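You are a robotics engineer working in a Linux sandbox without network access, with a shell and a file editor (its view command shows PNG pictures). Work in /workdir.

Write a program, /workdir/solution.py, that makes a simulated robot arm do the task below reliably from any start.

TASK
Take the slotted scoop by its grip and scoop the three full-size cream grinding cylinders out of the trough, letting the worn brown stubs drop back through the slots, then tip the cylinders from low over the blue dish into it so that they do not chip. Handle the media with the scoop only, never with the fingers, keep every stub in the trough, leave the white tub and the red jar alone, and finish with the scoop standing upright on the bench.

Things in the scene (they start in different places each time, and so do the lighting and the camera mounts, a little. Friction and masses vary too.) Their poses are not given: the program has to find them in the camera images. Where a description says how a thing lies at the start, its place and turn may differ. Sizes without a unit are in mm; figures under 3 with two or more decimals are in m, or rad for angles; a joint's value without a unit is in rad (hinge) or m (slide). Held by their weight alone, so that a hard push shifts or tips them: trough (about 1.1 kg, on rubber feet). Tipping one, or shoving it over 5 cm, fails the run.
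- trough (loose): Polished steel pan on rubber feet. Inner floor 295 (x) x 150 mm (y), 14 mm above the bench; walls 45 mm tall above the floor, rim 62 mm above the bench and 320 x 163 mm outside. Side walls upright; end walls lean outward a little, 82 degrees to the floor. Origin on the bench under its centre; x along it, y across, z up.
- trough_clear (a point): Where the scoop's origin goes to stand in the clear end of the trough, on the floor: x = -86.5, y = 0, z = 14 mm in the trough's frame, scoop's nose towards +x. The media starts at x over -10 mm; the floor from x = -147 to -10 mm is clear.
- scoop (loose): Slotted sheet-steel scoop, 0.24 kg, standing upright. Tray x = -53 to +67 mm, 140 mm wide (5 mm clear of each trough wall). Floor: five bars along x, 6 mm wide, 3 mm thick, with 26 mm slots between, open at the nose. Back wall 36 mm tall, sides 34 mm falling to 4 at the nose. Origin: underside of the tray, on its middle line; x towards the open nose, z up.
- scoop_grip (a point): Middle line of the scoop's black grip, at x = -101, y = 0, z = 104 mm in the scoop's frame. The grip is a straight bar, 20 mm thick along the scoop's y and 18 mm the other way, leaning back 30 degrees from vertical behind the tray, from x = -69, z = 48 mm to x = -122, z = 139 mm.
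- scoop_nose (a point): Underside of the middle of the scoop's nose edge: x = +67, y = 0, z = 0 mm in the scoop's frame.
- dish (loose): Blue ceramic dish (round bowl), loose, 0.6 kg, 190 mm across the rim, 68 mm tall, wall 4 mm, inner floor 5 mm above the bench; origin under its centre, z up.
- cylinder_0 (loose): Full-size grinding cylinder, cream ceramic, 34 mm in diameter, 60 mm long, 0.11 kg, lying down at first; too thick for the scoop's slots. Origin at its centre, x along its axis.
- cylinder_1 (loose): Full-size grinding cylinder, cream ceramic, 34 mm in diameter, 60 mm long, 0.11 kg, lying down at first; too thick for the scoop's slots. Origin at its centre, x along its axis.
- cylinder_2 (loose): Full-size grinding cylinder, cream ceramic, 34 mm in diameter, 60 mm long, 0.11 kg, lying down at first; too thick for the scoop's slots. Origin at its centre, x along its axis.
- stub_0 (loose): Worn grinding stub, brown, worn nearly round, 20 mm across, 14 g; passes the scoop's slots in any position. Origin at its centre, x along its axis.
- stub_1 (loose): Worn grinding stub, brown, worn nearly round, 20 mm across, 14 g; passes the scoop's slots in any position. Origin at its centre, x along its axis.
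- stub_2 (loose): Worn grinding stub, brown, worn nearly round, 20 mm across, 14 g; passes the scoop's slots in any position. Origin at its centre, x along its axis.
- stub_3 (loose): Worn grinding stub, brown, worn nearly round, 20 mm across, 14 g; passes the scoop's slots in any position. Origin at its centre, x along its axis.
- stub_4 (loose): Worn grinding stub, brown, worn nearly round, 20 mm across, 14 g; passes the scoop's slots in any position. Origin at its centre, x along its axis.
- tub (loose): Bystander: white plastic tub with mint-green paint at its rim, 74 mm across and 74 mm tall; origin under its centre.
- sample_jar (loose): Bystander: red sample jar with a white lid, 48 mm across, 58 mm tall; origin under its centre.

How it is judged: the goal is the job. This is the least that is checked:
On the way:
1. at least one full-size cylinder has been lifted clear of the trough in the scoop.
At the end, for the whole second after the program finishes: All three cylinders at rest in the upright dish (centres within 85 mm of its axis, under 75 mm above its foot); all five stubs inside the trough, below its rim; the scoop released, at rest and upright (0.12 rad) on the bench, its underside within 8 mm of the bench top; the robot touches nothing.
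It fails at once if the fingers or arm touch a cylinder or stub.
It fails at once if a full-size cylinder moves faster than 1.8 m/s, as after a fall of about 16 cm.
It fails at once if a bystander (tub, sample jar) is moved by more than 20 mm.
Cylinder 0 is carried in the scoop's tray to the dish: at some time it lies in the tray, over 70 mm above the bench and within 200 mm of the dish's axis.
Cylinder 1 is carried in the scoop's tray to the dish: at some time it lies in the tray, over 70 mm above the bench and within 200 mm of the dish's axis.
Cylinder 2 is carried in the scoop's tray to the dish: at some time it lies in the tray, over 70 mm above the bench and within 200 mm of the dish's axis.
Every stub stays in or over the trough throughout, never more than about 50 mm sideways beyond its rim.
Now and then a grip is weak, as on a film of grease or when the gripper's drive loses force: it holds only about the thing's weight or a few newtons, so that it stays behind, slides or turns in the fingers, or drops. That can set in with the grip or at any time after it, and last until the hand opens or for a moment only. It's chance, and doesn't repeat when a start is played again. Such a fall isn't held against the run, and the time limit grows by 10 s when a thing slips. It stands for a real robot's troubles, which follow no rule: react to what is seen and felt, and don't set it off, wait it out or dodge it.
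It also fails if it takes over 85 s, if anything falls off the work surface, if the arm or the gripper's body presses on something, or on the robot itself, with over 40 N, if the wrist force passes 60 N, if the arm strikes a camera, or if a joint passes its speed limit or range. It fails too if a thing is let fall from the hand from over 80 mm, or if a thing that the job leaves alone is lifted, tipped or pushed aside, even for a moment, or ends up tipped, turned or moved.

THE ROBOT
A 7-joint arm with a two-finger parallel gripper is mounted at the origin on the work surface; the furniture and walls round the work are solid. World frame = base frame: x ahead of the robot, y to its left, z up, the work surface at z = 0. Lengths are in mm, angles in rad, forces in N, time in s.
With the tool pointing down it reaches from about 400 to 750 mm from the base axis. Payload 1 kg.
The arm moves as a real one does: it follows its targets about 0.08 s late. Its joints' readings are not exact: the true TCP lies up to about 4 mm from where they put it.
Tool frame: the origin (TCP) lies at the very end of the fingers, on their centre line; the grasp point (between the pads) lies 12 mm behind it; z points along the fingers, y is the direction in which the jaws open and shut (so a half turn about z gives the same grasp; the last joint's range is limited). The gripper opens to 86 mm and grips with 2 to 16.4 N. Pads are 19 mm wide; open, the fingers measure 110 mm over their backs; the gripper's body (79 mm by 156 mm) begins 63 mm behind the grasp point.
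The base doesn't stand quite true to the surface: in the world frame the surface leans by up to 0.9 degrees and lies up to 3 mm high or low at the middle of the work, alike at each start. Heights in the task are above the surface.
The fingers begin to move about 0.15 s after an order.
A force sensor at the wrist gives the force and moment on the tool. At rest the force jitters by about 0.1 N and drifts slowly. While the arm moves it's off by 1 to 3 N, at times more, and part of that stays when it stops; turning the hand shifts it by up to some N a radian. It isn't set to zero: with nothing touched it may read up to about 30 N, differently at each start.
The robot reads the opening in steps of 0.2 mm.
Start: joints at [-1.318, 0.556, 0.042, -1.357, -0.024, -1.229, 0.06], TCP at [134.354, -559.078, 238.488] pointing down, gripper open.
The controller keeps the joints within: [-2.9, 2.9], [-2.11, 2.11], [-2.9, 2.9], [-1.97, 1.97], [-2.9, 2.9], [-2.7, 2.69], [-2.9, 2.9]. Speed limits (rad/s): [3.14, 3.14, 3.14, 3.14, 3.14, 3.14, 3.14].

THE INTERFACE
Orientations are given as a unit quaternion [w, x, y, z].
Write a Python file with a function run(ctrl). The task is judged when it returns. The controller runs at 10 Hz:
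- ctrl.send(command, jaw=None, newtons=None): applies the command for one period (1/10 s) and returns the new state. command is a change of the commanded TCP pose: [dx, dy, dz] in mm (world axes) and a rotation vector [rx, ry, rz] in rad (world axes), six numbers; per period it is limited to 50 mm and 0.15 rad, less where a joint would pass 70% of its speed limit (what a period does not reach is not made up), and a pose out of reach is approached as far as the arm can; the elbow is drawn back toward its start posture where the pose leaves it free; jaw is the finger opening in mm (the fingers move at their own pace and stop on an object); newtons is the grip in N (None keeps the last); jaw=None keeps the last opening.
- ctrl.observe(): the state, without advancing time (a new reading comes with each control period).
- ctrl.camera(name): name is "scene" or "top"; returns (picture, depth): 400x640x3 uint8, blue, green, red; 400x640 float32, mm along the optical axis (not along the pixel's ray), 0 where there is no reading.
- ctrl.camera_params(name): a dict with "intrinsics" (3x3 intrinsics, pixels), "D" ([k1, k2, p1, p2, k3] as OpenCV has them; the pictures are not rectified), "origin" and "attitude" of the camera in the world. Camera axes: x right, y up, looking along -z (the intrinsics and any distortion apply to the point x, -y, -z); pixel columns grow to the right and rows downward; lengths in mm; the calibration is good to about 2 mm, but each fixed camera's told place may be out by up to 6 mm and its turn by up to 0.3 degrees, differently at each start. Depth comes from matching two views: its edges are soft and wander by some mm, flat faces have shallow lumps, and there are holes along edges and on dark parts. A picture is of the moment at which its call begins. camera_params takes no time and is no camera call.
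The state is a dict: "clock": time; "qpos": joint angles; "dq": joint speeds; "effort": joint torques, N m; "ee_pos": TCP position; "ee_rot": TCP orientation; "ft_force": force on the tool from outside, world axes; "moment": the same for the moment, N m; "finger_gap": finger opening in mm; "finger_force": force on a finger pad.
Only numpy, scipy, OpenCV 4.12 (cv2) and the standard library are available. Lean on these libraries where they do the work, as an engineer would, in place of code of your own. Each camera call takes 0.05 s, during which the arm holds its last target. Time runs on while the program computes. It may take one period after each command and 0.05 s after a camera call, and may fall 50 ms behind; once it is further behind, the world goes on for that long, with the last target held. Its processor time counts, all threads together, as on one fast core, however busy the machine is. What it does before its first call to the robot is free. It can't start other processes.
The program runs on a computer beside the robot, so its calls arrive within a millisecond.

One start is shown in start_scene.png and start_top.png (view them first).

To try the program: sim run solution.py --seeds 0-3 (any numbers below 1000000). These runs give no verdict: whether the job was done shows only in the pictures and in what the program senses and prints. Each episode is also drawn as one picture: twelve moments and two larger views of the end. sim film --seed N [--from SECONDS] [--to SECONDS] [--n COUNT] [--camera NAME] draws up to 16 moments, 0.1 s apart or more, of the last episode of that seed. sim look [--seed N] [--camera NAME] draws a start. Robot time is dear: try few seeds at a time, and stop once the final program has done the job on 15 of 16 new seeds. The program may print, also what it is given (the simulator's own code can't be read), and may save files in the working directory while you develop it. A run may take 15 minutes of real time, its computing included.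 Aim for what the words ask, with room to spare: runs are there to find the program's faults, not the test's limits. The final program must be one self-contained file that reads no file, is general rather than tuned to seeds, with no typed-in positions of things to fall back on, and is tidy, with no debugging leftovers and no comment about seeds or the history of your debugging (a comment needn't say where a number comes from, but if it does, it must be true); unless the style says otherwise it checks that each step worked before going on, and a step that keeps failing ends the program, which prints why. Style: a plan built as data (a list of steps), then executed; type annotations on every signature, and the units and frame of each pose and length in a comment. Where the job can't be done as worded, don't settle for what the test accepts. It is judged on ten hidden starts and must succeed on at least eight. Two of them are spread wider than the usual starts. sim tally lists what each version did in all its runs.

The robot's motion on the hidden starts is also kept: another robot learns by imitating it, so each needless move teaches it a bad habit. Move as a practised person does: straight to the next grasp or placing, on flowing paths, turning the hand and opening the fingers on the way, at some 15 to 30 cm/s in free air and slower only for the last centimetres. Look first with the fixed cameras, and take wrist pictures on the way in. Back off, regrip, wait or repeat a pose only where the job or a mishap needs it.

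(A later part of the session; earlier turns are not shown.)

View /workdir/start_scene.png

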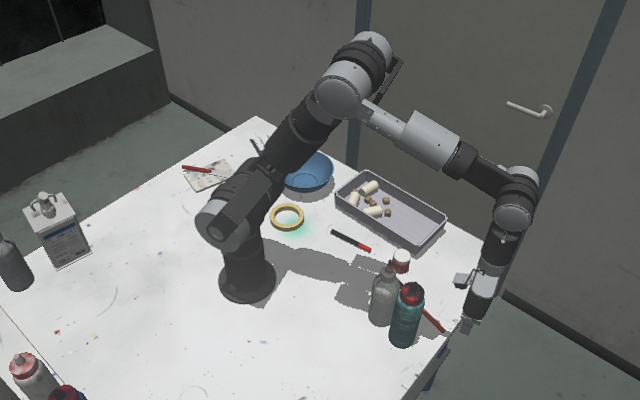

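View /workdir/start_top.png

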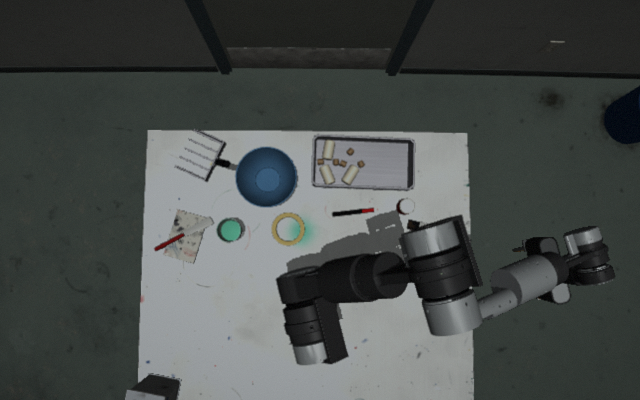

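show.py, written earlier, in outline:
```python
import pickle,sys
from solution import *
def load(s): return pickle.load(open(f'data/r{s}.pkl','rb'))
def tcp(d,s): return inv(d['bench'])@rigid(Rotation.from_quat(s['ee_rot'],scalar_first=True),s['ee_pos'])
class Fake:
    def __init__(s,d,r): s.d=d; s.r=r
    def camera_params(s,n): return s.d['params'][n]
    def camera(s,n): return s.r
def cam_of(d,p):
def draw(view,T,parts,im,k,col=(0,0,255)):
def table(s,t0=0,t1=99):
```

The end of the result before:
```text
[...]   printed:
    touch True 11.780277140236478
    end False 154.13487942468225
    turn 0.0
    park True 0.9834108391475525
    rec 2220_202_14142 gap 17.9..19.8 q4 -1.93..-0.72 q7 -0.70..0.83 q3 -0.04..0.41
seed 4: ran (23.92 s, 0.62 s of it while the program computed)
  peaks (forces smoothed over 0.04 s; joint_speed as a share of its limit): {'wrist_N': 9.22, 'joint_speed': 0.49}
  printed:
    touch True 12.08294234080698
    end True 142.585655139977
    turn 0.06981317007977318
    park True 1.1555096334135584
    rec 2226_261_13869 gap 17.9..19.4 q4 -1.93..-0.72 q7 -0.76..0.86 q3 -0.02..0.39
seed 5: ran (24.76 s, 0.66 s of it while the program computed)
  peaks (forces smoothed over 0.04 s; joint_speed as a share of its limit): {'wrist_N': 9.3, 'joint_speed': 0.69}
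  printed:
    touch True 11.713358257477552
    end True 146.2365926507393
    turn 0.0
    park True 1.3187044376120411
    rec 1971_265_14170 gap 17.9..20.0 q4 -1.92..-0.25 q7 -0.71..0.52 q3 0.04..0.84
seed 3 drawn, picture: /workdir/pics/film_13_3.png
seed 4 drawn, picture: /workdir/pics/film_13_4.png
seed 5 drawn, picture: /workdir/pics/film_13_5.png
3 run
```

```bash
cd /workdir; python3 -c "
from show import *
sheet([3,4,5],cols=4,overlay=False)
table(5,3,30)"
```

View /workdir/m.png

View /workdir/pics/film_13_5.png

```text
3.06 grasp        [ 230.7 -128.3   71.5] [-0.81  0.25 -0.15] F [-9.5 -1.9 -1.1] M [-0.14  0.64 -0.08] 45.9 0.0
3.16 grasp        [ 265.6 -128.1   71.7] [-0.77  0.23 -0.13] F [-11.   -1.7   0.2] M [-0.14  0.63 -0.05] 45.9 0.0
3.26 grasp        [ 300.1 -125.6   71.8] [-0.74  0.21 -0.11] F [-8.4 -0.2  1.7] M [-0.16  0.64 -0.02] 45.9 0.0
3.36 grasp        [ 334.6 -120.1   72.2] [-0.71  0.19 -0.1 ] F [-7.1 -2.7 -0.5] M [-0.18  0.67 -0.05] 45.9 0.0
3.46 grasp        [ 368.9 -112.6   72.8] [-0.67  0.17 -0.09] F [-9.4  1.7 -1.5] M [-0.17  0.66 -0.01] 45.9 0.0
3.56 grasp        [ 403.1 -103.9   73.6] [-0.64  0.15 -0.07] F [-9.8 -2.5 -0.5] M [-0.18  0.65  0.01] 45.9 0.0
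3.66 grasp        [436.9 -93.9  74.5] [-0.6   0.13 -0.06] F [-7.7 -1.3 -2.7] M [-0.2   0.65  0.01] 45.9 0.0
3.76 grasp        [469.9 -81.9  75.4] [-0.57  0.11 -0.05] F [-9.9 -2.4 -1.6] M [-0.21  0.65  0.05] 45.9 0.0
3.86 grasp        [501.8 -67.   76.5] [-0.54  0.09 -0.04] F [-9.2 -3.8 -2.6] M [-0.23  0.64  0.05] 45.9 0.0
3.96 grasp        [532.7 -50.2  77.7] [-0.5   0.06 -0.03] F [-9.1 -2.6 -1.1] M [-0.21  0.61  0.08] 45.9 0.0
4.06 grasp        [562.8 -32.7  78.8] [-0.47  0.04 -0.02] F [-8.8 -2.   0.6] M [-0.22  0.64  0.13] 45.9 0.0
4.16 grasp        [589.4 -17.1  78.4] [-0.44  0.02 -0.01] F [-9.1 -0.8 -2.2] M [-0.22  0.61  0.13] 45.9 0.0
4.26 grasp        [610.4  -6.1  77.1] [-0.42  0.01 -0.01] F [-7.2 -2.6  0.1] M [-0.22  0.57  0.12] 45.9 0.0
4.36 grasp        [625.8   2.   70.4] [-0.41 -0.   -0.01] F [-8.9 -3.  -0.5] M [-0.23  0.61  0.16] 45.9 0.0
4.46 grasp        [638.7   8.2  61.3] [-0.4  -0.01 -0.01] F [-6.9 -2.1 -0.2] M [-0.25  0.58  0.13] 45.9 0.0
4.56 grasp        [646.5  11.9  50.1] [-0.41 -0.01 -0.01] F [-9.2 -1.4 -1.4] M [-0.26  0.64  0.15] 45.9 0.0
4.66 grasp        [654.6  15.8  39.5] [-0.41 -0.01 -0.  ] F [-9.1 -2.9 -2.1] M [-0.26  0.63  0.12] 45.9 0.0
4.76 grasp        [661.5  20.2  28.3] [-0.41 -0.01 -0.  ] F [-7.7 -1.2 -1.3] M [-0.26  0.62  0.14] 45.9 0.0
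4.86 grasp        [666.5  24.   17.8] [-0.41 -0.    0.  ] F [-8.3 -0.3 -1. ] M [-0.26  0.63  0.15] 45.9 0.0
4.96 grasp        [671.7  27.3   9.7] [-0.41 -0.    0.01] F [-8.3 -0.7 -1.9] M [-0.26  0.62  0.14] 45.9 0.0
5.06 grasp        [675.5  29.6   3.6] [-0.41  0.    0.01] F [-8.3 -1.7 -1.6] M [-0.26  0.62  0.12] 45.9 0.0
5.16 grasp        [677.9  30.7   0.2] [-0.41  0.    0.01] F [-9.1 -2.6 -0.9] M [-0.25  0.61  0.14] 45.9 0.0
5.26 grasp        [678.8  31.   -1.1] [-0.41  0.    0.  ] F [-9.2 -2.1 -1.1] M [-0.25  0.6   0.12] 45.9 0.0
5.36 grasp        [678.8  31.2  -1.5] [-0.41  0.    0.  ] F [-9.1 -2.  -1.5] M [-0.26  0.63  0.12] 45.9 0.0
5.46 grasp        [678.2  31.4  -2.1] [-0.42  0.    0.  ] F [-9.3 -2.2 -2.2] M [-0.28  0.67  0.12] 42.0 0.0
5.56 grasp        [678.3  32.7  -1.9] [-0.41  0.    0.  ] F [-9.7 -2.  -1.7] M [-0.24  0.65  0.14] 26.3 0.0
5.66 grasp        [679.2  31.6  -1. ] [-0.41  0.    0.  ] F [-9.7 -1.2 -2.1] M [-0.2   0.74  0.19] 17.9 16.3
5.76 grasp        [678.9  30.2  -1. ] [-0.41  0.    0.  ] F [-9.3 -1.6 -3.2] M [-0.24  0.93  0.15] 17.9 16.3
5.86 enter        [678.9  28.8  -0.4] [-0.41  0.   -0.  ] F [-9.8 -1.9 -3.2] M [-0.33  1.02  0.12] 17.9 16.3
5.96 enter        [679.5  30.3   0.4] [-0.41  0.    0.  ] F [-9.3 -1.7 -3.2] M [-0.31  1.    0.13] 17.9 16.3
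6.06 enter        [679.6  32.1   4.4] [-0.41  0.    0.01] F [-10.   -1.9  -4.4] M [-0.29  1.09  0.14] 17.9 16.3
6.16 enter        [680.1  30.4  15.7] [-0.41 -0.    0.  ] F [-9.1 -2.4 -4.1] M [-0.34  1.06  0.12] 17.9 16.3
6.26 enter        [680.7  29.2  31.6] [-0.41 -0.    0.  ] F [-8.9 -1.2 -4.6] M [-0.31  1.06  0.14] 17.9 16.3
6.36 enter        [681.4  28.9  50. ] [-0.41 -0.01  0.  ] F [-9.3 -2.9 -4.6] M [-0.29  0.97  0.11] 17.9 16.3
6.46 enter        [679.7  29.6  67.9] [-0.41 -0.01 -0.  ] F [-9.4 -2.1 -4. ] M [-0.27  0.92  0.13] 17.9 16.3
6.56 enter        [674.6  30.9  82.8] [-0.4  -0.01 -0.  ] F [-9.8 -2.3 -3.7] M [-0.28  0.87  0.13] 17.9 16.3
6.66 enter        [661.8  31.7  91.7] [-0.39 -0.   -0.  ] F [-7.6 -3.9 -1.4] M [-0.26  0.86  0.14] 17.9 16.3
6.76 enter        [639.4  29.5  94.5] [-0.38  0.01 -0.  ] F [-11.6  -1.   -3.5] M [-0.32  0.95  0.14] 17.9 16.3
6.86 enter        [613.6  27.4  95.9] [-0.37  0.01 -0.01] F [-7.3 -2.3 -6.1] M [-0.3  1.   0.2] 17.9 16.3
6.96 enter        [587.5  24.2  97.4] [-0.35  0.01 -0.01] F [-9.2 -2.5 -5.2] M [-0.36  0.93  0.15] 17.9 16.3
7.06 enter        [561.   23.1  96.6] [-0.34  0.02 -0.01] F [-8.9 -1.2 -2.1] M [-0.32  0.97  0.2 ] 17.9 16.3
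7.16 enter        [535.   21.6  96. ] [-0.33  0.03 -0.01] F [-9.4  0.1 -2.8] M [-0.36  0.98  0.21] 17.9 16.3
7.26 enter        [509.   20.4  95.4] [-0.31  0.03 -0.01] F [-11.   -2.3  -2.5] M [-0.37  0.95  0.21] 17.9 16.3
7.36 enter        [483.   19.1  94.8] [-0.3   0.04 -0.01] F [-8.7 -1.9 -2.3] M [-0.39  0.93  0.19] 17.9 16.3
7.46 enter        [457.1  17.9  94.2] [-0.28  0.05 -0.01] F [-11.   -3.3  -3. ] M [-0.41  0.92  0.2 ] 17.9 16.3
7.56 enter        [431.1  16.7  93.6] [-0.27  0.05 -0.01] F [-9.  -1.1 -2.3] M [-0.42  0.94  0.22] 17.9 16.3
7.66 enter        [405.2  15.5  93.1] [-0.25  0.06 -0.01] F [-8.6 -1.1 -3.8] M [-0.42  0.91  0.25] 17.9 16.3
7.76 enter        [379.3  14.4  92.7] [-0.23  0.06 -0.01] F [-8.2 -2.5 -3.9] M [-0.44  0.89  0.23] 17.9 16.3
7.86 enter        [353.3  13.2  92.3] [-0.22  0.07 -0.01] F [-9.7 -2.4 -3.7] M [-0.46  0.89  0.24] 17.9 16.3
7.96 enter        [326.9  12.2  91.7] [-0.21  0.08 -0.01] F [-9.2 -2.7 -4. ] M [-0.48  0.88  0.24] 17.9 16.3
8.06 enter        [299.7  11.3  91. ] [-0.19  0.08 -0.01] F [-8.2 -3.7 -3.3] M [-0.49  0.87  0.27] 17.9 16.3
8.16 enter        [272.2  10.8  90.3] [-0.18  0.09 -0.01] F [-10.2  -2.4  -3.2] M [-0.47  0.87  0.28] 17.9 16.3
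8.26 enter        [246.7   9.8  90.1] [-0.16  0.1  -0.01] F [-7.5 -3.6 -3.9] M [-0.52  0.86  0.28] 17.9 16.3
8.36 enter        [221.5   8.8  89.9] [-0.15  0.1  -0.01] F [-8.5 -3.7 -3.3] M [-0.53  0.84  0.28] 17.9 16.3
8.46 enter        [195.7   7.8  89.6] [-0.13  0.11 -0.01] F [-8.1 -3.1 -4.1] M [-0.53  0.83  0.28] 17.9 16.3
8.56 enter        [170.    6.8  89.4] [-0.12  0.11 -0.01] F [-6.3 -4.2 -4.2] M [-0.55  0.8   0.27] 17.9 16.3
8.66 enter        [144.4   5.7  89.2] [-0.1   0.12 -0.01] F [-8.7 -3.  -3.3] M [-0.53  0.77  0.32] 17.9 16.3
8.76 enter        [118.7   4.7  89. ] [-0.08  0.12 -0.01] F [-9.  -4.8 -1.9] M [-0.56  0.77  0.32] 17.9 16.3
8.86 enter        [93.   3.6 88.8] [-0.07  0.13 -0.  ] F [-8.8 -2.8 -3.1] M [-0.57  0.78  0.34] 17.9 16.3
8.96 enter        [67.1  2.5 88.8] [-0.05  0.13 -0.  ] F [-8.  -2.5 -1.6] M [-0.56  0.74  0.33] 17.9 16.3
9.06 enter        [41.1  1.3 88.8] [-0.03  0.14 -0.  ] F [-9.8 -1.9 -2.7] M [-0.57  0.74  0.34] 17.9 16.3
9.16 enter        [16.1  0.3 88.4] [-0.02  0.14 -0.  ] F [-9.6 -2.  -1.3] M [-0.58  0.78  0.39] 17.9 16.3
9.26 enter        [-2.4  0.1 82.5] [-0.    0.15  0.  ] F [-10.5  -2.   -4.1] M [-0.64  0.9   0.44] 17.9 16.3
9.36 enter        [-8.4 -0.8 79.1] [0.01 0.15 0.  ] F [-8.  -3.3 -2.8] M [-0.66  0.68  0.34] 17.9 16.3
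9.46 enter        [-12.7  -2.9  75.5] [ 0.01  0.15 -0.01] F [-7.6 -2.7 -4.6] M [-0.69  0.63  0.33] 17.9 16.3
9.56 enter        [-17.4  -0.1  71.7] [ 0.    0.15 -0.  ] F [-8.3 -2.6 -1.3] M [-0.5   0.49  0.32] 17.9 16.3
9.66 enter        [-19.1   0.8  63.3] [-0.    0.15  0.  ] F [-9.8 -2.7 -3.5] M [-0.71  0.74  0.33] 17.9 16.3
9.76 enter        [-18.    0.1  59.3] [0.   0.15 0.  ] F [-9.1 -3.3 -2.7] M [-0.66  0.71  0.34] 17.9 16.3
9.86 enter        [-17.6   0.4  56. ] [0.   0.15 0.  ] F [-8.7 -2.7 -2.9] M [-0.63  0.67  0.34] 17.9 16.3
9.96 enter        [-19.5   1.3  52.5] [0.   0.15 0.  ] F [-8.7 -1.9 -3.5] M [-0.63  0.73  0.35] 17.9 16.3
10.06 enter        [-20.5   1.9  47.9] [-0.    0.15  0.  ] F [-9.6 -2.6 -2.5] M [-0.61  0.72  0.35] 17.9 16.3
10.16 enter        [-19.8   1.8  42.4] [-0.    0.15  0.  ] F [-8.8 -2.2 -3.2] M [-0.66  0.73  0.34] 17.9 16.3
10.26 enter        [-18.9   1.2  37.5] [-0.    0.15  0.  ] F [-9.7 -2.5 -3.8] M [-0.64  0.69  0.35] 17.9 16.3
10.36 enter        [-19.6   1.   33. ] [-0.    0.15 -0.  ] F [-8.8 -2.  -3.3] M [-0.64  0.71  0.34] 17.9 16.3
10.46 enter        [-20.7   1.1  29.2] [-0.01  0.16 -0.  ] F [-8.3 -1.9 -2.9] M [-0.58  0.7   0.34] 17.9 16.3
10.56 enter        [-19.3   0.9  23.3] [-0.01  0.15 -0.  ] F [-9.4 -1.6 -2.9] M [-0.62  0.74  0.37] 17.9 16.3
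10.66 enter        [-16.1   0.3  18.2] [-0.    0.15  0.  ] F [-8.5 -2.4 -4. ] M [-0.65  0.71  0.34] 17.9 16.3
10.76 enter        [-14.    0.2  15.4] [0.   0.15 0.  ] F [-8.2 -3.  -3.5] M [-0.63  0.69  0.34] 17.9 16.3
10.86 enter        [-13.6   0.9  13.5] [0.01 0.15 0.  ] F [-8.9 -2.4 -2.9] M [-0.62  0.63  0.36] 17.9 16.3
10.96 enter        [-13.6   1.6  12.6] [0.01 0.14 0.  ] F [-9.1 -2.9 -0.9] M [-0.6   0.39  0.31] 17.9 16.3
11.06 enter        [-14.2   1.3  11.7] [0.01 0.15 0.  ] F [-9.2 -3.3  0.2] M [-0.46  0.14  0.32] 17.9 16.4
11.16 sweep        [-14.6   1.4  13.3] [0.   0.15 0.  ] F [-10.   -3.3   0.8] M [-0.41  0.09  0.36] 18.1 16.5
11.26 sweep        [-13.3   0.8  13.2] [ 0.    0.14 -0.  ] F [-10.3  -2.2   1.8] M [-0.26  0.13  0.51] 18.1 16.6
11.36 sweep        [-8.   1.7 10.5] [0.01 0.14 0.  ] F [-10.6  -3.1   1.4] M [-0.27 -0.09  0.44] 18.2 17.0
11.46 sweep        [-1.2  2.1 11.1] [0.01 0.13 0.  ] F [-11.1  -1.8   2.6] M [-0.18 -0.04  0.53] 18.2 16.9
11.56 sweep        [ 6.6  1.3 11.9] [0.01 0.13 0.  ] F [-10.3  -2.3   1.4] M [-0.27  0.07  0.48] 18.1 16.7
11.66 sweep        [15.4  0.8 12.5] [0.   0.13 0.  ] F [-9.8 -2.3  1.6] M [-0.3   0.14  0.46] 18.1 16.6
11.76 sweep        [24.3  0.4 12.8] [0.   0.12 0.  ] F [-10.8  -1.6  -0.3] M [-0.34  0.2   0.48] 18.1 16.5
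11.86 sweep        [32.9  0.4 12.9] [0.   0.12 0.  ] F [-12.1  -2.3   1.2] M [-0.32  0.29  0.48] 18.1 16.4
11.96 sweep        [41.4  0.3 13.3] [0.   0.11 0.  ] F [-10.3  -2.    0.6] M [-0.35  0.26  0.44] 18.1 16.4
12.06 sweep        [50.9  0.3 13.3] [0.   0.11 0.  ] F [-9.2 -2.9 -0.5] M [-0.4   0.29  0.43] 18.1 16.4
12.16 sweep        [59.2  0.1 14. ] [0.  0.1 0. ] F [-10.6  -2.5   0.3] M [-0.4   0.49  0.47] 18.1 16.3
12.26 sweep        [66.6 -0.5 14.6] [-0.   0.1 -0. ] F [-10.7  -3.1  -0.3] M [-0.44  0.79  0.48] 17.9 16.2
12.36 sweep        [76.7 -0.5 15. ] [-0.    0.09 -0.  ] F [-10.4  -3.2  -1.6] M [-0.52  0.84  0.41] 17.9 16.2
12.46 sweep        [87.8 -0.5 15.1] [ 0.    0.08 -0.  ] F [-9.9 -2.9 -3. ] M [-0.6   0.85  0.38] 17.9 16.3
12.56 sweep        [97.3 -0.  15.2] [ 0.    0.08 -0.  ] F [-10.1  -1.8  -3.9] M [-0.57  0.87  0.47] 17.9 16.3
12.66 sweep        [105.1   0.   15.2] [ 0.    0.07 -0.  ] F [-10.9  -3.4  -3.5] M [-0.61  0.88  0.38] 17.9 16.3
12.76 sweep        [112.6   0.   15.3] [ 0.    0.07 -0.  ] F [-9.7 -3.2 -3. ] M [-0.6   0.9   0.39] 17.9 16.2
12.86 sweep        [118.1   0.3  15.2] [-0.    0.07 -0.  ] F [-11.7  -3.2  -2.1] M [-0.54  1.08  0.48] 17.9 16.2
12.96 sweep        [123.6   0.6  15.1] [-0.    0.06 -0.  ] F [-13.7  -2.9  -1.6] M [-0.5   1.03  0.54] 17.9 16.2
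13.06 sweep        [129.9   0.4  15. ] [ 0.    0.06 -0.  ] F [-11.1  -2.3  -1.9] M [-0.51  0.9   0.53] 17.9 16.3
13.16 sweep        [134.7   0.4  14.8] [ 0.    0.05 -0.  ] F [-11.   -2.1  -2.6] M [-0.48  0.81  0.57] 17.9 16.3
13.26 sweep        [136.5   0.3  14.6] [ 0.    0.06 -0.  ] F [-12.1  -2.3  -1.3] M [-0.43  0.82  0.63] 17.9 16.3
13.36 sweep        [138.3   0.3  14.5] [ 0.    0.06 -0.  ] F [-12.2  -2.5  -0.7] M [-0.4   0.8   0.65] 17.9 16.3
13.46 sweep        [141.7   0.2  14.3] [-0.    0.05  0.  ] F [-11.9  -2.3  -0.2] M [-0.38  0.75  0.66] 17.9 16.4
13.56 sweep        [145.6   0.   14.2] [0.   0.05 0.  ] F [-12.3  -2.1   0.8] M [-0.34  0.69  0.67] 17.9 16.4
13.66 sweep        [146.1   0.2  14. ] [-0.    0.06  0.  ] F [-14.7  -2.4   1.4] M [-0.22  0.86  0.81] 17.9 16.4
13.76 sweep        [146.2   0.5  13.7] [-0.    0.06  0.  ] F [-17.7  -3.2   3.4] M [-0.12  1.08  0.98] 18.1 16.4
13.86 lift         [146.4   0.6  13.9] [-0.    0.06  0.  ] F [-17.2  -3.2   3.6] M [-0.13  1.1   0.96] 18.1 16.4
13.96 lift         [147.    0.2  15. ] [-0.    0.06  0.  ] F [-12.3  -1.6  -0.8] M [-0.3   0.98  0.7 ] 17.9 16.3
14.06 lift         [147.8   0.3  16.7] [0.   0.04 0.  ] F [-12.5  -0.5  -3. ] M [-0.32  1.37  0.89] 17.9 16.4
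14.16 lift         [147.6  -0.2  17.1] [0. 0. 0.] F [-10.8   0.1  -4. ] M [-0.61  1.27  0.69] 17.9 16.4
14.26 lift         [148.   -0.1  21.2] [-0.   -0.04  0.  ] F [-9.4 -1.8 -3.1] M [-0.46  1.01  0.51] 17.9 16.5
14.36 lift         [147.4  -0.4  26.8] [-0.   -0.09  0.  ] F [-10.4  -2.3  -1.6] M [-0.39  0.92  0.5 ] 17.9 16.5
14.46 lift         [146.7  -0.6  32.5] [-0.   -0.14  0.  ] F [-11.2  -2.6  -1.2] M [-0.41  0.99  0.52] 17.9 16.5
14.56 lift         [146.8  -0.5  38.8] [-0.   -0.18  0.  ] F [-11.7  -2.4  -0.3] M [-0.37  1.04  0.56] 18.1 16.5
14.66 lift         [146.8  -0.6  44.1] [-0.   -0.23  0.  ] F [-11.1  -1.9  -2.8] M [-0.54  1.22  0.51] 18.1 16.6
14.76 lift         [147.2  -1.3  49.1] [-0.01 -0.26  0.  ] F [-10.3  -2.2  -7.4] M [-0.84  1.68  0.49] 18.2 16.9
14.86 lift         [148.   -2.   57.6] [-0.01 -0.28  0.  ] F [-10.8  -3.2  -9.3] M [-1.01  1.96  0.33] 19.1 17.5
14.96 lift         [147.9  -0.2  71.4] [-0.  -0.3  0. ] F [-10.6  -3.3  -7.7] M [-0.93  1.85  0.4 ] 19.6 17.5
15.06 lift         [147.9   1.7  86.2] [ 0.   -0.31  0.  ] F [-8.  -2.2 -8.9] M [-0.93  1.76  0.37] 19.4 17.3
15.16 lift         [145.9   1.5 102.5] [ 0.01 -0.31 -0.  ] F [-10.2  -2.   -6.7] M [-0.86  1.54  0.42] 19.6 16.5
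15.26 lift         [143.9   0.4 114.1] [ 0.01 -0.31 -0.01] F [-9.8 -1.2 -7.3] M [-0.91  1.74  0.41] 20.0 17.1
15.36 lift         [143.1   0.4 121.1] [ 0.   -0.31 -0.01] F [-10.7  -2.8  -7.5] M [-0.91  1.64  0.39] 20.0 16.8
15.46 lift         [143.6   0.2 123.8] [ 0.   -0.31 -0.  ] F [-10.   -2.6  -7.4] M [-0.94  1.68  0.36] 20.0 16.9
15.66 tip          [143.4   0.3 124.2] [ 0.  -0.3 -0. ] F [-11.3  -2.5  -8.2] M [-0.93  1.83  0.48] 20.0 17.2
15.76 tip          [147.   -1.2 124.3] [-0.   -0.3  -0.01] F [-10.3  -2.4  -8.3] M [-0.95  1.72  0.4 ] 20.0 17.0
15.86 tip          [156.   -1.4 122.5] [-0.  -0.3 -0. ] F [-12.6  -3.3  -8.5] M [-0.97  1.9   0.42] 20.0 17.3
15.96 tip          [172.6  -1.5 122.8] [-0.  -0.3 -0. ] F [-11.1  -1.4  -8.8] M [-0.95  1.79  0.4 ] 20.0 17.1
16.06 tip          [194.1  -1.9 123.5] [ 0.  -0.3 -0. ] F [-11.8  -2.4  -7.2] M [-0.91  1.72  0.45] 20.0 17.0
16.16 tip          [216.6  -2.2 123.8] [ 0.  -0.3 -0. ] F [-11.3  -2.6  -8.4] M [-0.91  1.7   0.44] 20.0 17.0
16.26 tip          [238.8  -2.9 123.4] [ 0.   -0.29 -0.  ] F [-10.3  -3.2  -7.4] M [-0.94  1.71  0.39] 20.0 17.0
16.36 tip          [260.9  -3.5 123.1] [ 0.   -0.29 -0.  ] F [-10.3  -2.2  -6.6] M [-0.95  1.72  0.38] 20.0 17.0
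16.46 tip          [282.9  -3.8 122.9] [ 0.   -0.29 -0.  ] F [-9.8 -4.6 -7.9] M [-0.93  1.72  0.4 ] 20.0 17.0
16.56 tip          [305.   -4.1 122.7] [ 0.   -0.29 -0.  ] F [-11.1  -2.7  -9.4] M [-0.91  1.7   0.43] 20.0 17.0
16.66 tip          [327.1  -4.7 122.5] [ 0.   -0.29 -0.  ] F [-10.7  -1.8  -7.4] M [-0.93  1.71  0.44] 20.0 17.0
16.76 tip          [349.   -5.3 122.1] [ 0.   -0.28 -0.  ] F [-10.5  -0.8  -6.3] M [-0.92  1.68  0.43] 20.0 17.0
16.86 tip          [369.8  -5.6 121.3] [ 0.   -0.28 -0.  ] F [-10.5  -2.2  -8.4] M [-0.93  1.63  0.37] 20.0 16.9
16.96 tip          [387.5  -5.6 119. ] [ 0.   -0.26 -0.  ] F [-9.2 -2.9 -6.9] M [-0.95  1.6   0.37] 19.8 16.7
17.06 tip          [400.1  -5.2 114.7] [ 0.   -0.23  0.  ] F [-9.6 -3.5 -7.2] M [-0.94  1.62  0.43] 19.8 16.8
17.16 tip          [408.9  -6.3 110.4] [-0.   -0.18  0.  ] F [-10.   -4.6  -6.9] M [-0.94  1.51  0.34] 19.8 16.6
17.26 tip          [413.5  -6.4 103.7] [-0.   -0.13  0.  ] F [-9.9 -3.6 -5.5] M [-0.95  1.53  0.36] 19.8 16.7
17.36 tip          [415.9  -6.   96.7] [-0.   -0.07  0.  ] F [-10.1  -1.9  -5.7] M [-0.94  1.47  0.37] 19.8 16.6
17.46 tip          [418.3  -5.5  90.9] [ 0.   -0.02  0.  ] F [-9.3 -2.  -6.8] M [-0.95  1.45  0.38] 19.8 16.5
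17.56 tip          [419.8  -5.   86.4] [0.   0.03 0.  ] F [-10.2  -1.6  -5.6] M [-0.91  1.36  0.4 ] 19.8 16.4
17.66 tip          [419.9  -5.1  82.6] [0.   0.08 0.  ] F [-10.2  -1.5  -7.4] M [-0.94  1.37  0.38] 19.8 16.6
17.76 tip          [419.9  -5.3  79.6] [-0.    0.12  0.  ] F [-8.9 -2.5 -8.3] M [-0.95  1.36  0.37] 19.8 16.7
17.86 tip          [420.7  -5.   77.6] [0.   0.16 0.  ] F [-10.8  -2.1  -6.4] M [-0.85  1.05  0.35] 19.6 15.9
17.96 tip          [422.9  -4.1  75.9] [0.   0.19 0.  ] F [-8.7 -2.3 -5.4] M [-0.78  0.72  0.3 ] 19.3 15.3
18.06 tip          [423.   -3.   72.6] [0.   0.24 0.  ] F [-8.6 -3.  -3.9] M [-0.8   0.79  0.37] 19.3 15.4
18.16 tip          [421.4  -2.   68.5] [0.   0.29 0.01] F [-10.4  -1.4  -3.7] M [-0.77  1.04  0.48] 19.4 15.8
18.26 tip          [422.2  -2.6  66.6] [0.   0.33 0.01] F [-8.  -1.2 -4.8] M [-0.79  0.66  0.33] 19.3 15.3
18.36 tip          [422.3  -3.2  65.5] [0.   0.39 0.  ] F [-7.1 -1.5 -3.7] M [-0.8   0.58  0.32] 19.3 15.2
18.46 tip          [421.2  -3.7  64.5] [0.   0.45 0.  ] F [-8.5 -3.6 -3.1] M [-0.78  0.59  0.34] 19.3 15.3
18.56 tip          [420.3  -3.2  63.8] [0.   0.51 0.  ] F [-7.  -3.3 -5.2] M [-0.69  0.61  0.41] 18.6 16.0
18.66 tip          [420.8  -4.3  65.4] [ 0.    0.57 -0.  ] F [-8.5 -2.8 -4.4] M [-0.66  0.4   0.35] 18.2 16.0
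18.76 tip          [420.1  -5.1  66.1] [ 0.    0.62 -0.  ] F [-8.2 -3.4 -2.6] M [-0.65  0.29  0.32] 18.1 16.0
18.86 tip          [418.5  -4.8  64.3] [ 0.    0.69 -0.  ] F [-6.5 -1.6 -3.1] M [-0.66  0.27  0.32] 18.1 16.0
18.96 tip          [418.7  -4.2  62.7] [ 0.    0.74 -0.  ] F [-5.7 -2.5 -3.4] M [-0.64  0.2   0.33] 18.1 16.0
19.06 tip          [418.8  -4.   61.2] [0.01 0.79 0.  ] F [-6.  -2.1 -3. ] M [-0.62  0.13  0.31] 18.1 16.0
19.16 tip          [418.1  -4.8  59.2] [ 0.    0.83 -0.  ] F [-6.2 -1.6 -3.3] M [-0.61 -0.01  0.28] 18.1 16.0
19.26 tip          [414.   -7.4  56.9] [-0.    0.85 -0.  ] F [-6.5 -3.2 -3.1] M [-0.72 -0.03  0.3 ] 18.1 15.9
19.36 tip          [408.9  -8.1  57.4] [-0.    0.86 -0.  ] F [-5.9 -2.8 -4. ] M [-0.72  0.01  0.28] 18.1 16.0
19.46 tip          [407.7  -7.5  60.3] [0.   0.85 0.  ] F [-5.9 -2.9 -3.8] M [-0.76 -0.05  0.29] 18.1 15.9
19.56 park         [405.4  -6.3  68.5] [0.01 0.84 0.01] F [-6.2 -1.9 -3.9] M [-0.64  0.01  0.3 ] 18.1 16.1
19.66 park         [405.2  -8.7  81.1] [-0.02  0.81 -0.01] F [-5.9 -2.4 -3.5] M [-0.73  0.17  0.35] 18.1 16.1
19.76 park         [414.6  -9.6  91.5] [-0.05  0.77 -0.02] F [-6.5 -2.9 -3.4] M [-0.66  0.23  0.33] 18.1 16.1
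19.86 park         [433.3  -6.8  95.8] [-0.08  0.71 -0.04] F [-6.4 -2.4 -2.1] M [-0.67  0.26  0.29] 18.1 16.1
19.96 park         [457.   -2.1  96.7] [-0.11  0.64 -0.04] F [-8.7 -0.9 -3.7] M [-0.61  0.35  0.3 ] 18.1 16.1
20.06 park         [482.6   1.7  96.5] [-0.15  0.56 -0.05] F [-8.3 -0.6 -3.7] M [-0.59  0.41  0.26] 18.1 16.2
20.16 park         [508.    5.3  96.2] [-0.19  0.49 -0.05] F [-8.7 -2.2 -3.1] M [-0.57  0.52  0.26] 18.1 16.2
20.26 park         [533.1   8.6  95.9] [-0.22  0.42 -0.05] F [-8.7 -2.7 -2.5] M [-0.52  0.59  0.24] 18.1 16.2
20.36 park         [557.7  11.7  95.6] [-0.26  0.34 -0.05] F [-9.7 -3.4 -2.2] M [-0.49  0.69  0.23] 18.1 16.2
20.46 park         [581.8  14.4  95. ] [-0.29  0.27 -0.04] F [-8.9 -1.9 -3.3] M [-0.47  0.81  0.2 ] 18.1 16.2
20.56 park         [608.   17.6  94.9] [-0.33  0.2  -0.04] F [-8.6 -1.7 -1.3] M [-0.41  0.83  0.17] 18.1 16.2
20.66 park         [633.3  21.5  94.2] [-0.36  0.13 -0.03] F [-10.6  -1.   -2.8] M [-0.32  0.86  0.2 ] 18.1 16.2
20.76 park         [653.9  24.2  91.8] [-0.38  0.07 -0.02] F [-10.3  -1.8  -6.3] M [-0.31  1.01  0.18] 18.1 16.2
20.86 park         [668.8  24.8  88.6] [-0.4   0.02 -0.02] F [-8.5 -2.2 -1.8] M [-0.26  0.88  0.16] 18.1 16.2
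20.96 park         [675.   25.3  76.6] [-0.41  0.   -0.01] F [-10.2  -1.8  -1.4] M [-0.23  0.98  0.2 ] 18.1 16.2
21.06 park         [677.1  24.7  61.9] [-0.41 -0.   -0.01] F [-9.4 -1.4 -2.2] M [-0.29  1.    0.12] 18.1 16.2
21.26 park         [681.   26.9  46.2] [-0.41 -0.01 -0.01] F [-8.1 -2.6  0.9] M [-0.2   0.68  0.15] 18.1 16.2
21.36 park         [681.2  29.5  29. ] [-0.41 -0.   -0.  ] F [-7.2 -4.3 -3.4] M [-0.33  1.1   0.12] 18.1 16.3
21.46 park         [680.4  32.8  16.2] [-0.41  0.    0.01] F [-9.8 -2.1 -5. ] M [-0.29  1.05  0.15] 18.1 16.3
21.56 park         [681.4  32.3  10.9] [-0.41  0.    0.01] F [-9.1 -1.2 -3.5] M [-0.31  0.99  0.14] 18.1 16.2
21.66 park         [681.2  31.8   8.3] [-0.41  0.    0.  ] F [-10.   -1.9  -3.7] M [-0.32  1.02  0.13] 18.1 16.2
21.76 park         [681.1  31.2   7.2] [-0.41 -0.    0.  ] F [-9.9 -2.  -2.8] M [-0.31  0.94  0.15] 18.1 16.2
21.86 park         [681.3  31.3   5.8] [-0.41 -0.    0.  ] F [-9.7 -1.9 -1.7] M [-0.36  0.67  0.19] 18.1 16.1
21.96 park         [681.   30.9   3.6] [-0.41 -0.    0.  ] F [-10.1  -1.5  -0.6] M [-0.4   0.51  0.19] 17.9 16.3
22.06 park         [681.2  31.    2.9] [-0.41 -0.    0.  ] F [-10.5  -1.4   1.9] M [-0.29  0.28  0.22] 17.9 16.4
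22.16 park         [681.6  31.    2.2] [-0.41 -0.    0.  ] F [-8.8 -2.3 -1.7] M [-0.29  0.63  0.11] 21.8 0.0
22.26 park         [681.   31.7   2. ] [-0.41 -0.    0.  ] F [-9.1 -1.9 -0.9] M [-0.25  0.64  0.13] 37.7 0.0
22.36 park         [681.3  32.3   1.9] [-0.41 -0.    0.  ] F [-9.2 -1.5 -1.1] M [-0.23  0.61  0.15] 44.9 0.0
22.46 park         [681.1  31.8   1.9] [-0.41 -0.    0.  ] F [-9.5 -2.1 -1.3] M [-0.27  0.63  0.13] 45.9 0.0
22.56 park         [680.4  35.1   3.9] [-0.41 -0.    0.01] F [-10.6  -2.1  -2. ] M [-0.27  0.65  0.16] 45.9 0.0
22.66 park         [676.5  34.4  11.6] [-0.4  -0.    0.01] F [-8.2 -1.1 -1.9] M [-0.25  0.62  0.14] 45.9 0.0
22.76 park         [666.5  25.5  24.1] [-0.41 -0.    0.  ] F [-9.5 -3.3 -0.8] M [-0.28  0.62  0.13] 45.9 0.0
22.86 park         [655.4  19.6  37.5] [-0.41 -0.    0.  ] F [-9.3 -0.9 -2. ] M [-0.26  0.65  0.12] 45.9 0.0
22.96 park         [644.   13.4  51.5] [-0.41 -0.   -0.  ] F [-7.7 -1.2 -2.1] M [-0.26  0.61  0.15] 45.9 0.0
23.06 park         [634.2   8.3  63.3] [-0.41 -0.   -0.  ] F [-9.2 -2.7 -2.4] M [-0.27  0.66  0.14] 45.9 0.0
23.16 park         [627.4   4.6  71.2] [-0.41 -0.   -0.  ] F [-9.7 -0.4 -1.3] M [-0.25  0.63  0.14] 45.9 0.0
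23.26 park         [624.3   3.   74.7] [-0.41 -0.   -0.  ] F [-9.5 -1.  -1. ] M [-0.25  0.62  0.13] 45.9 0.0
```

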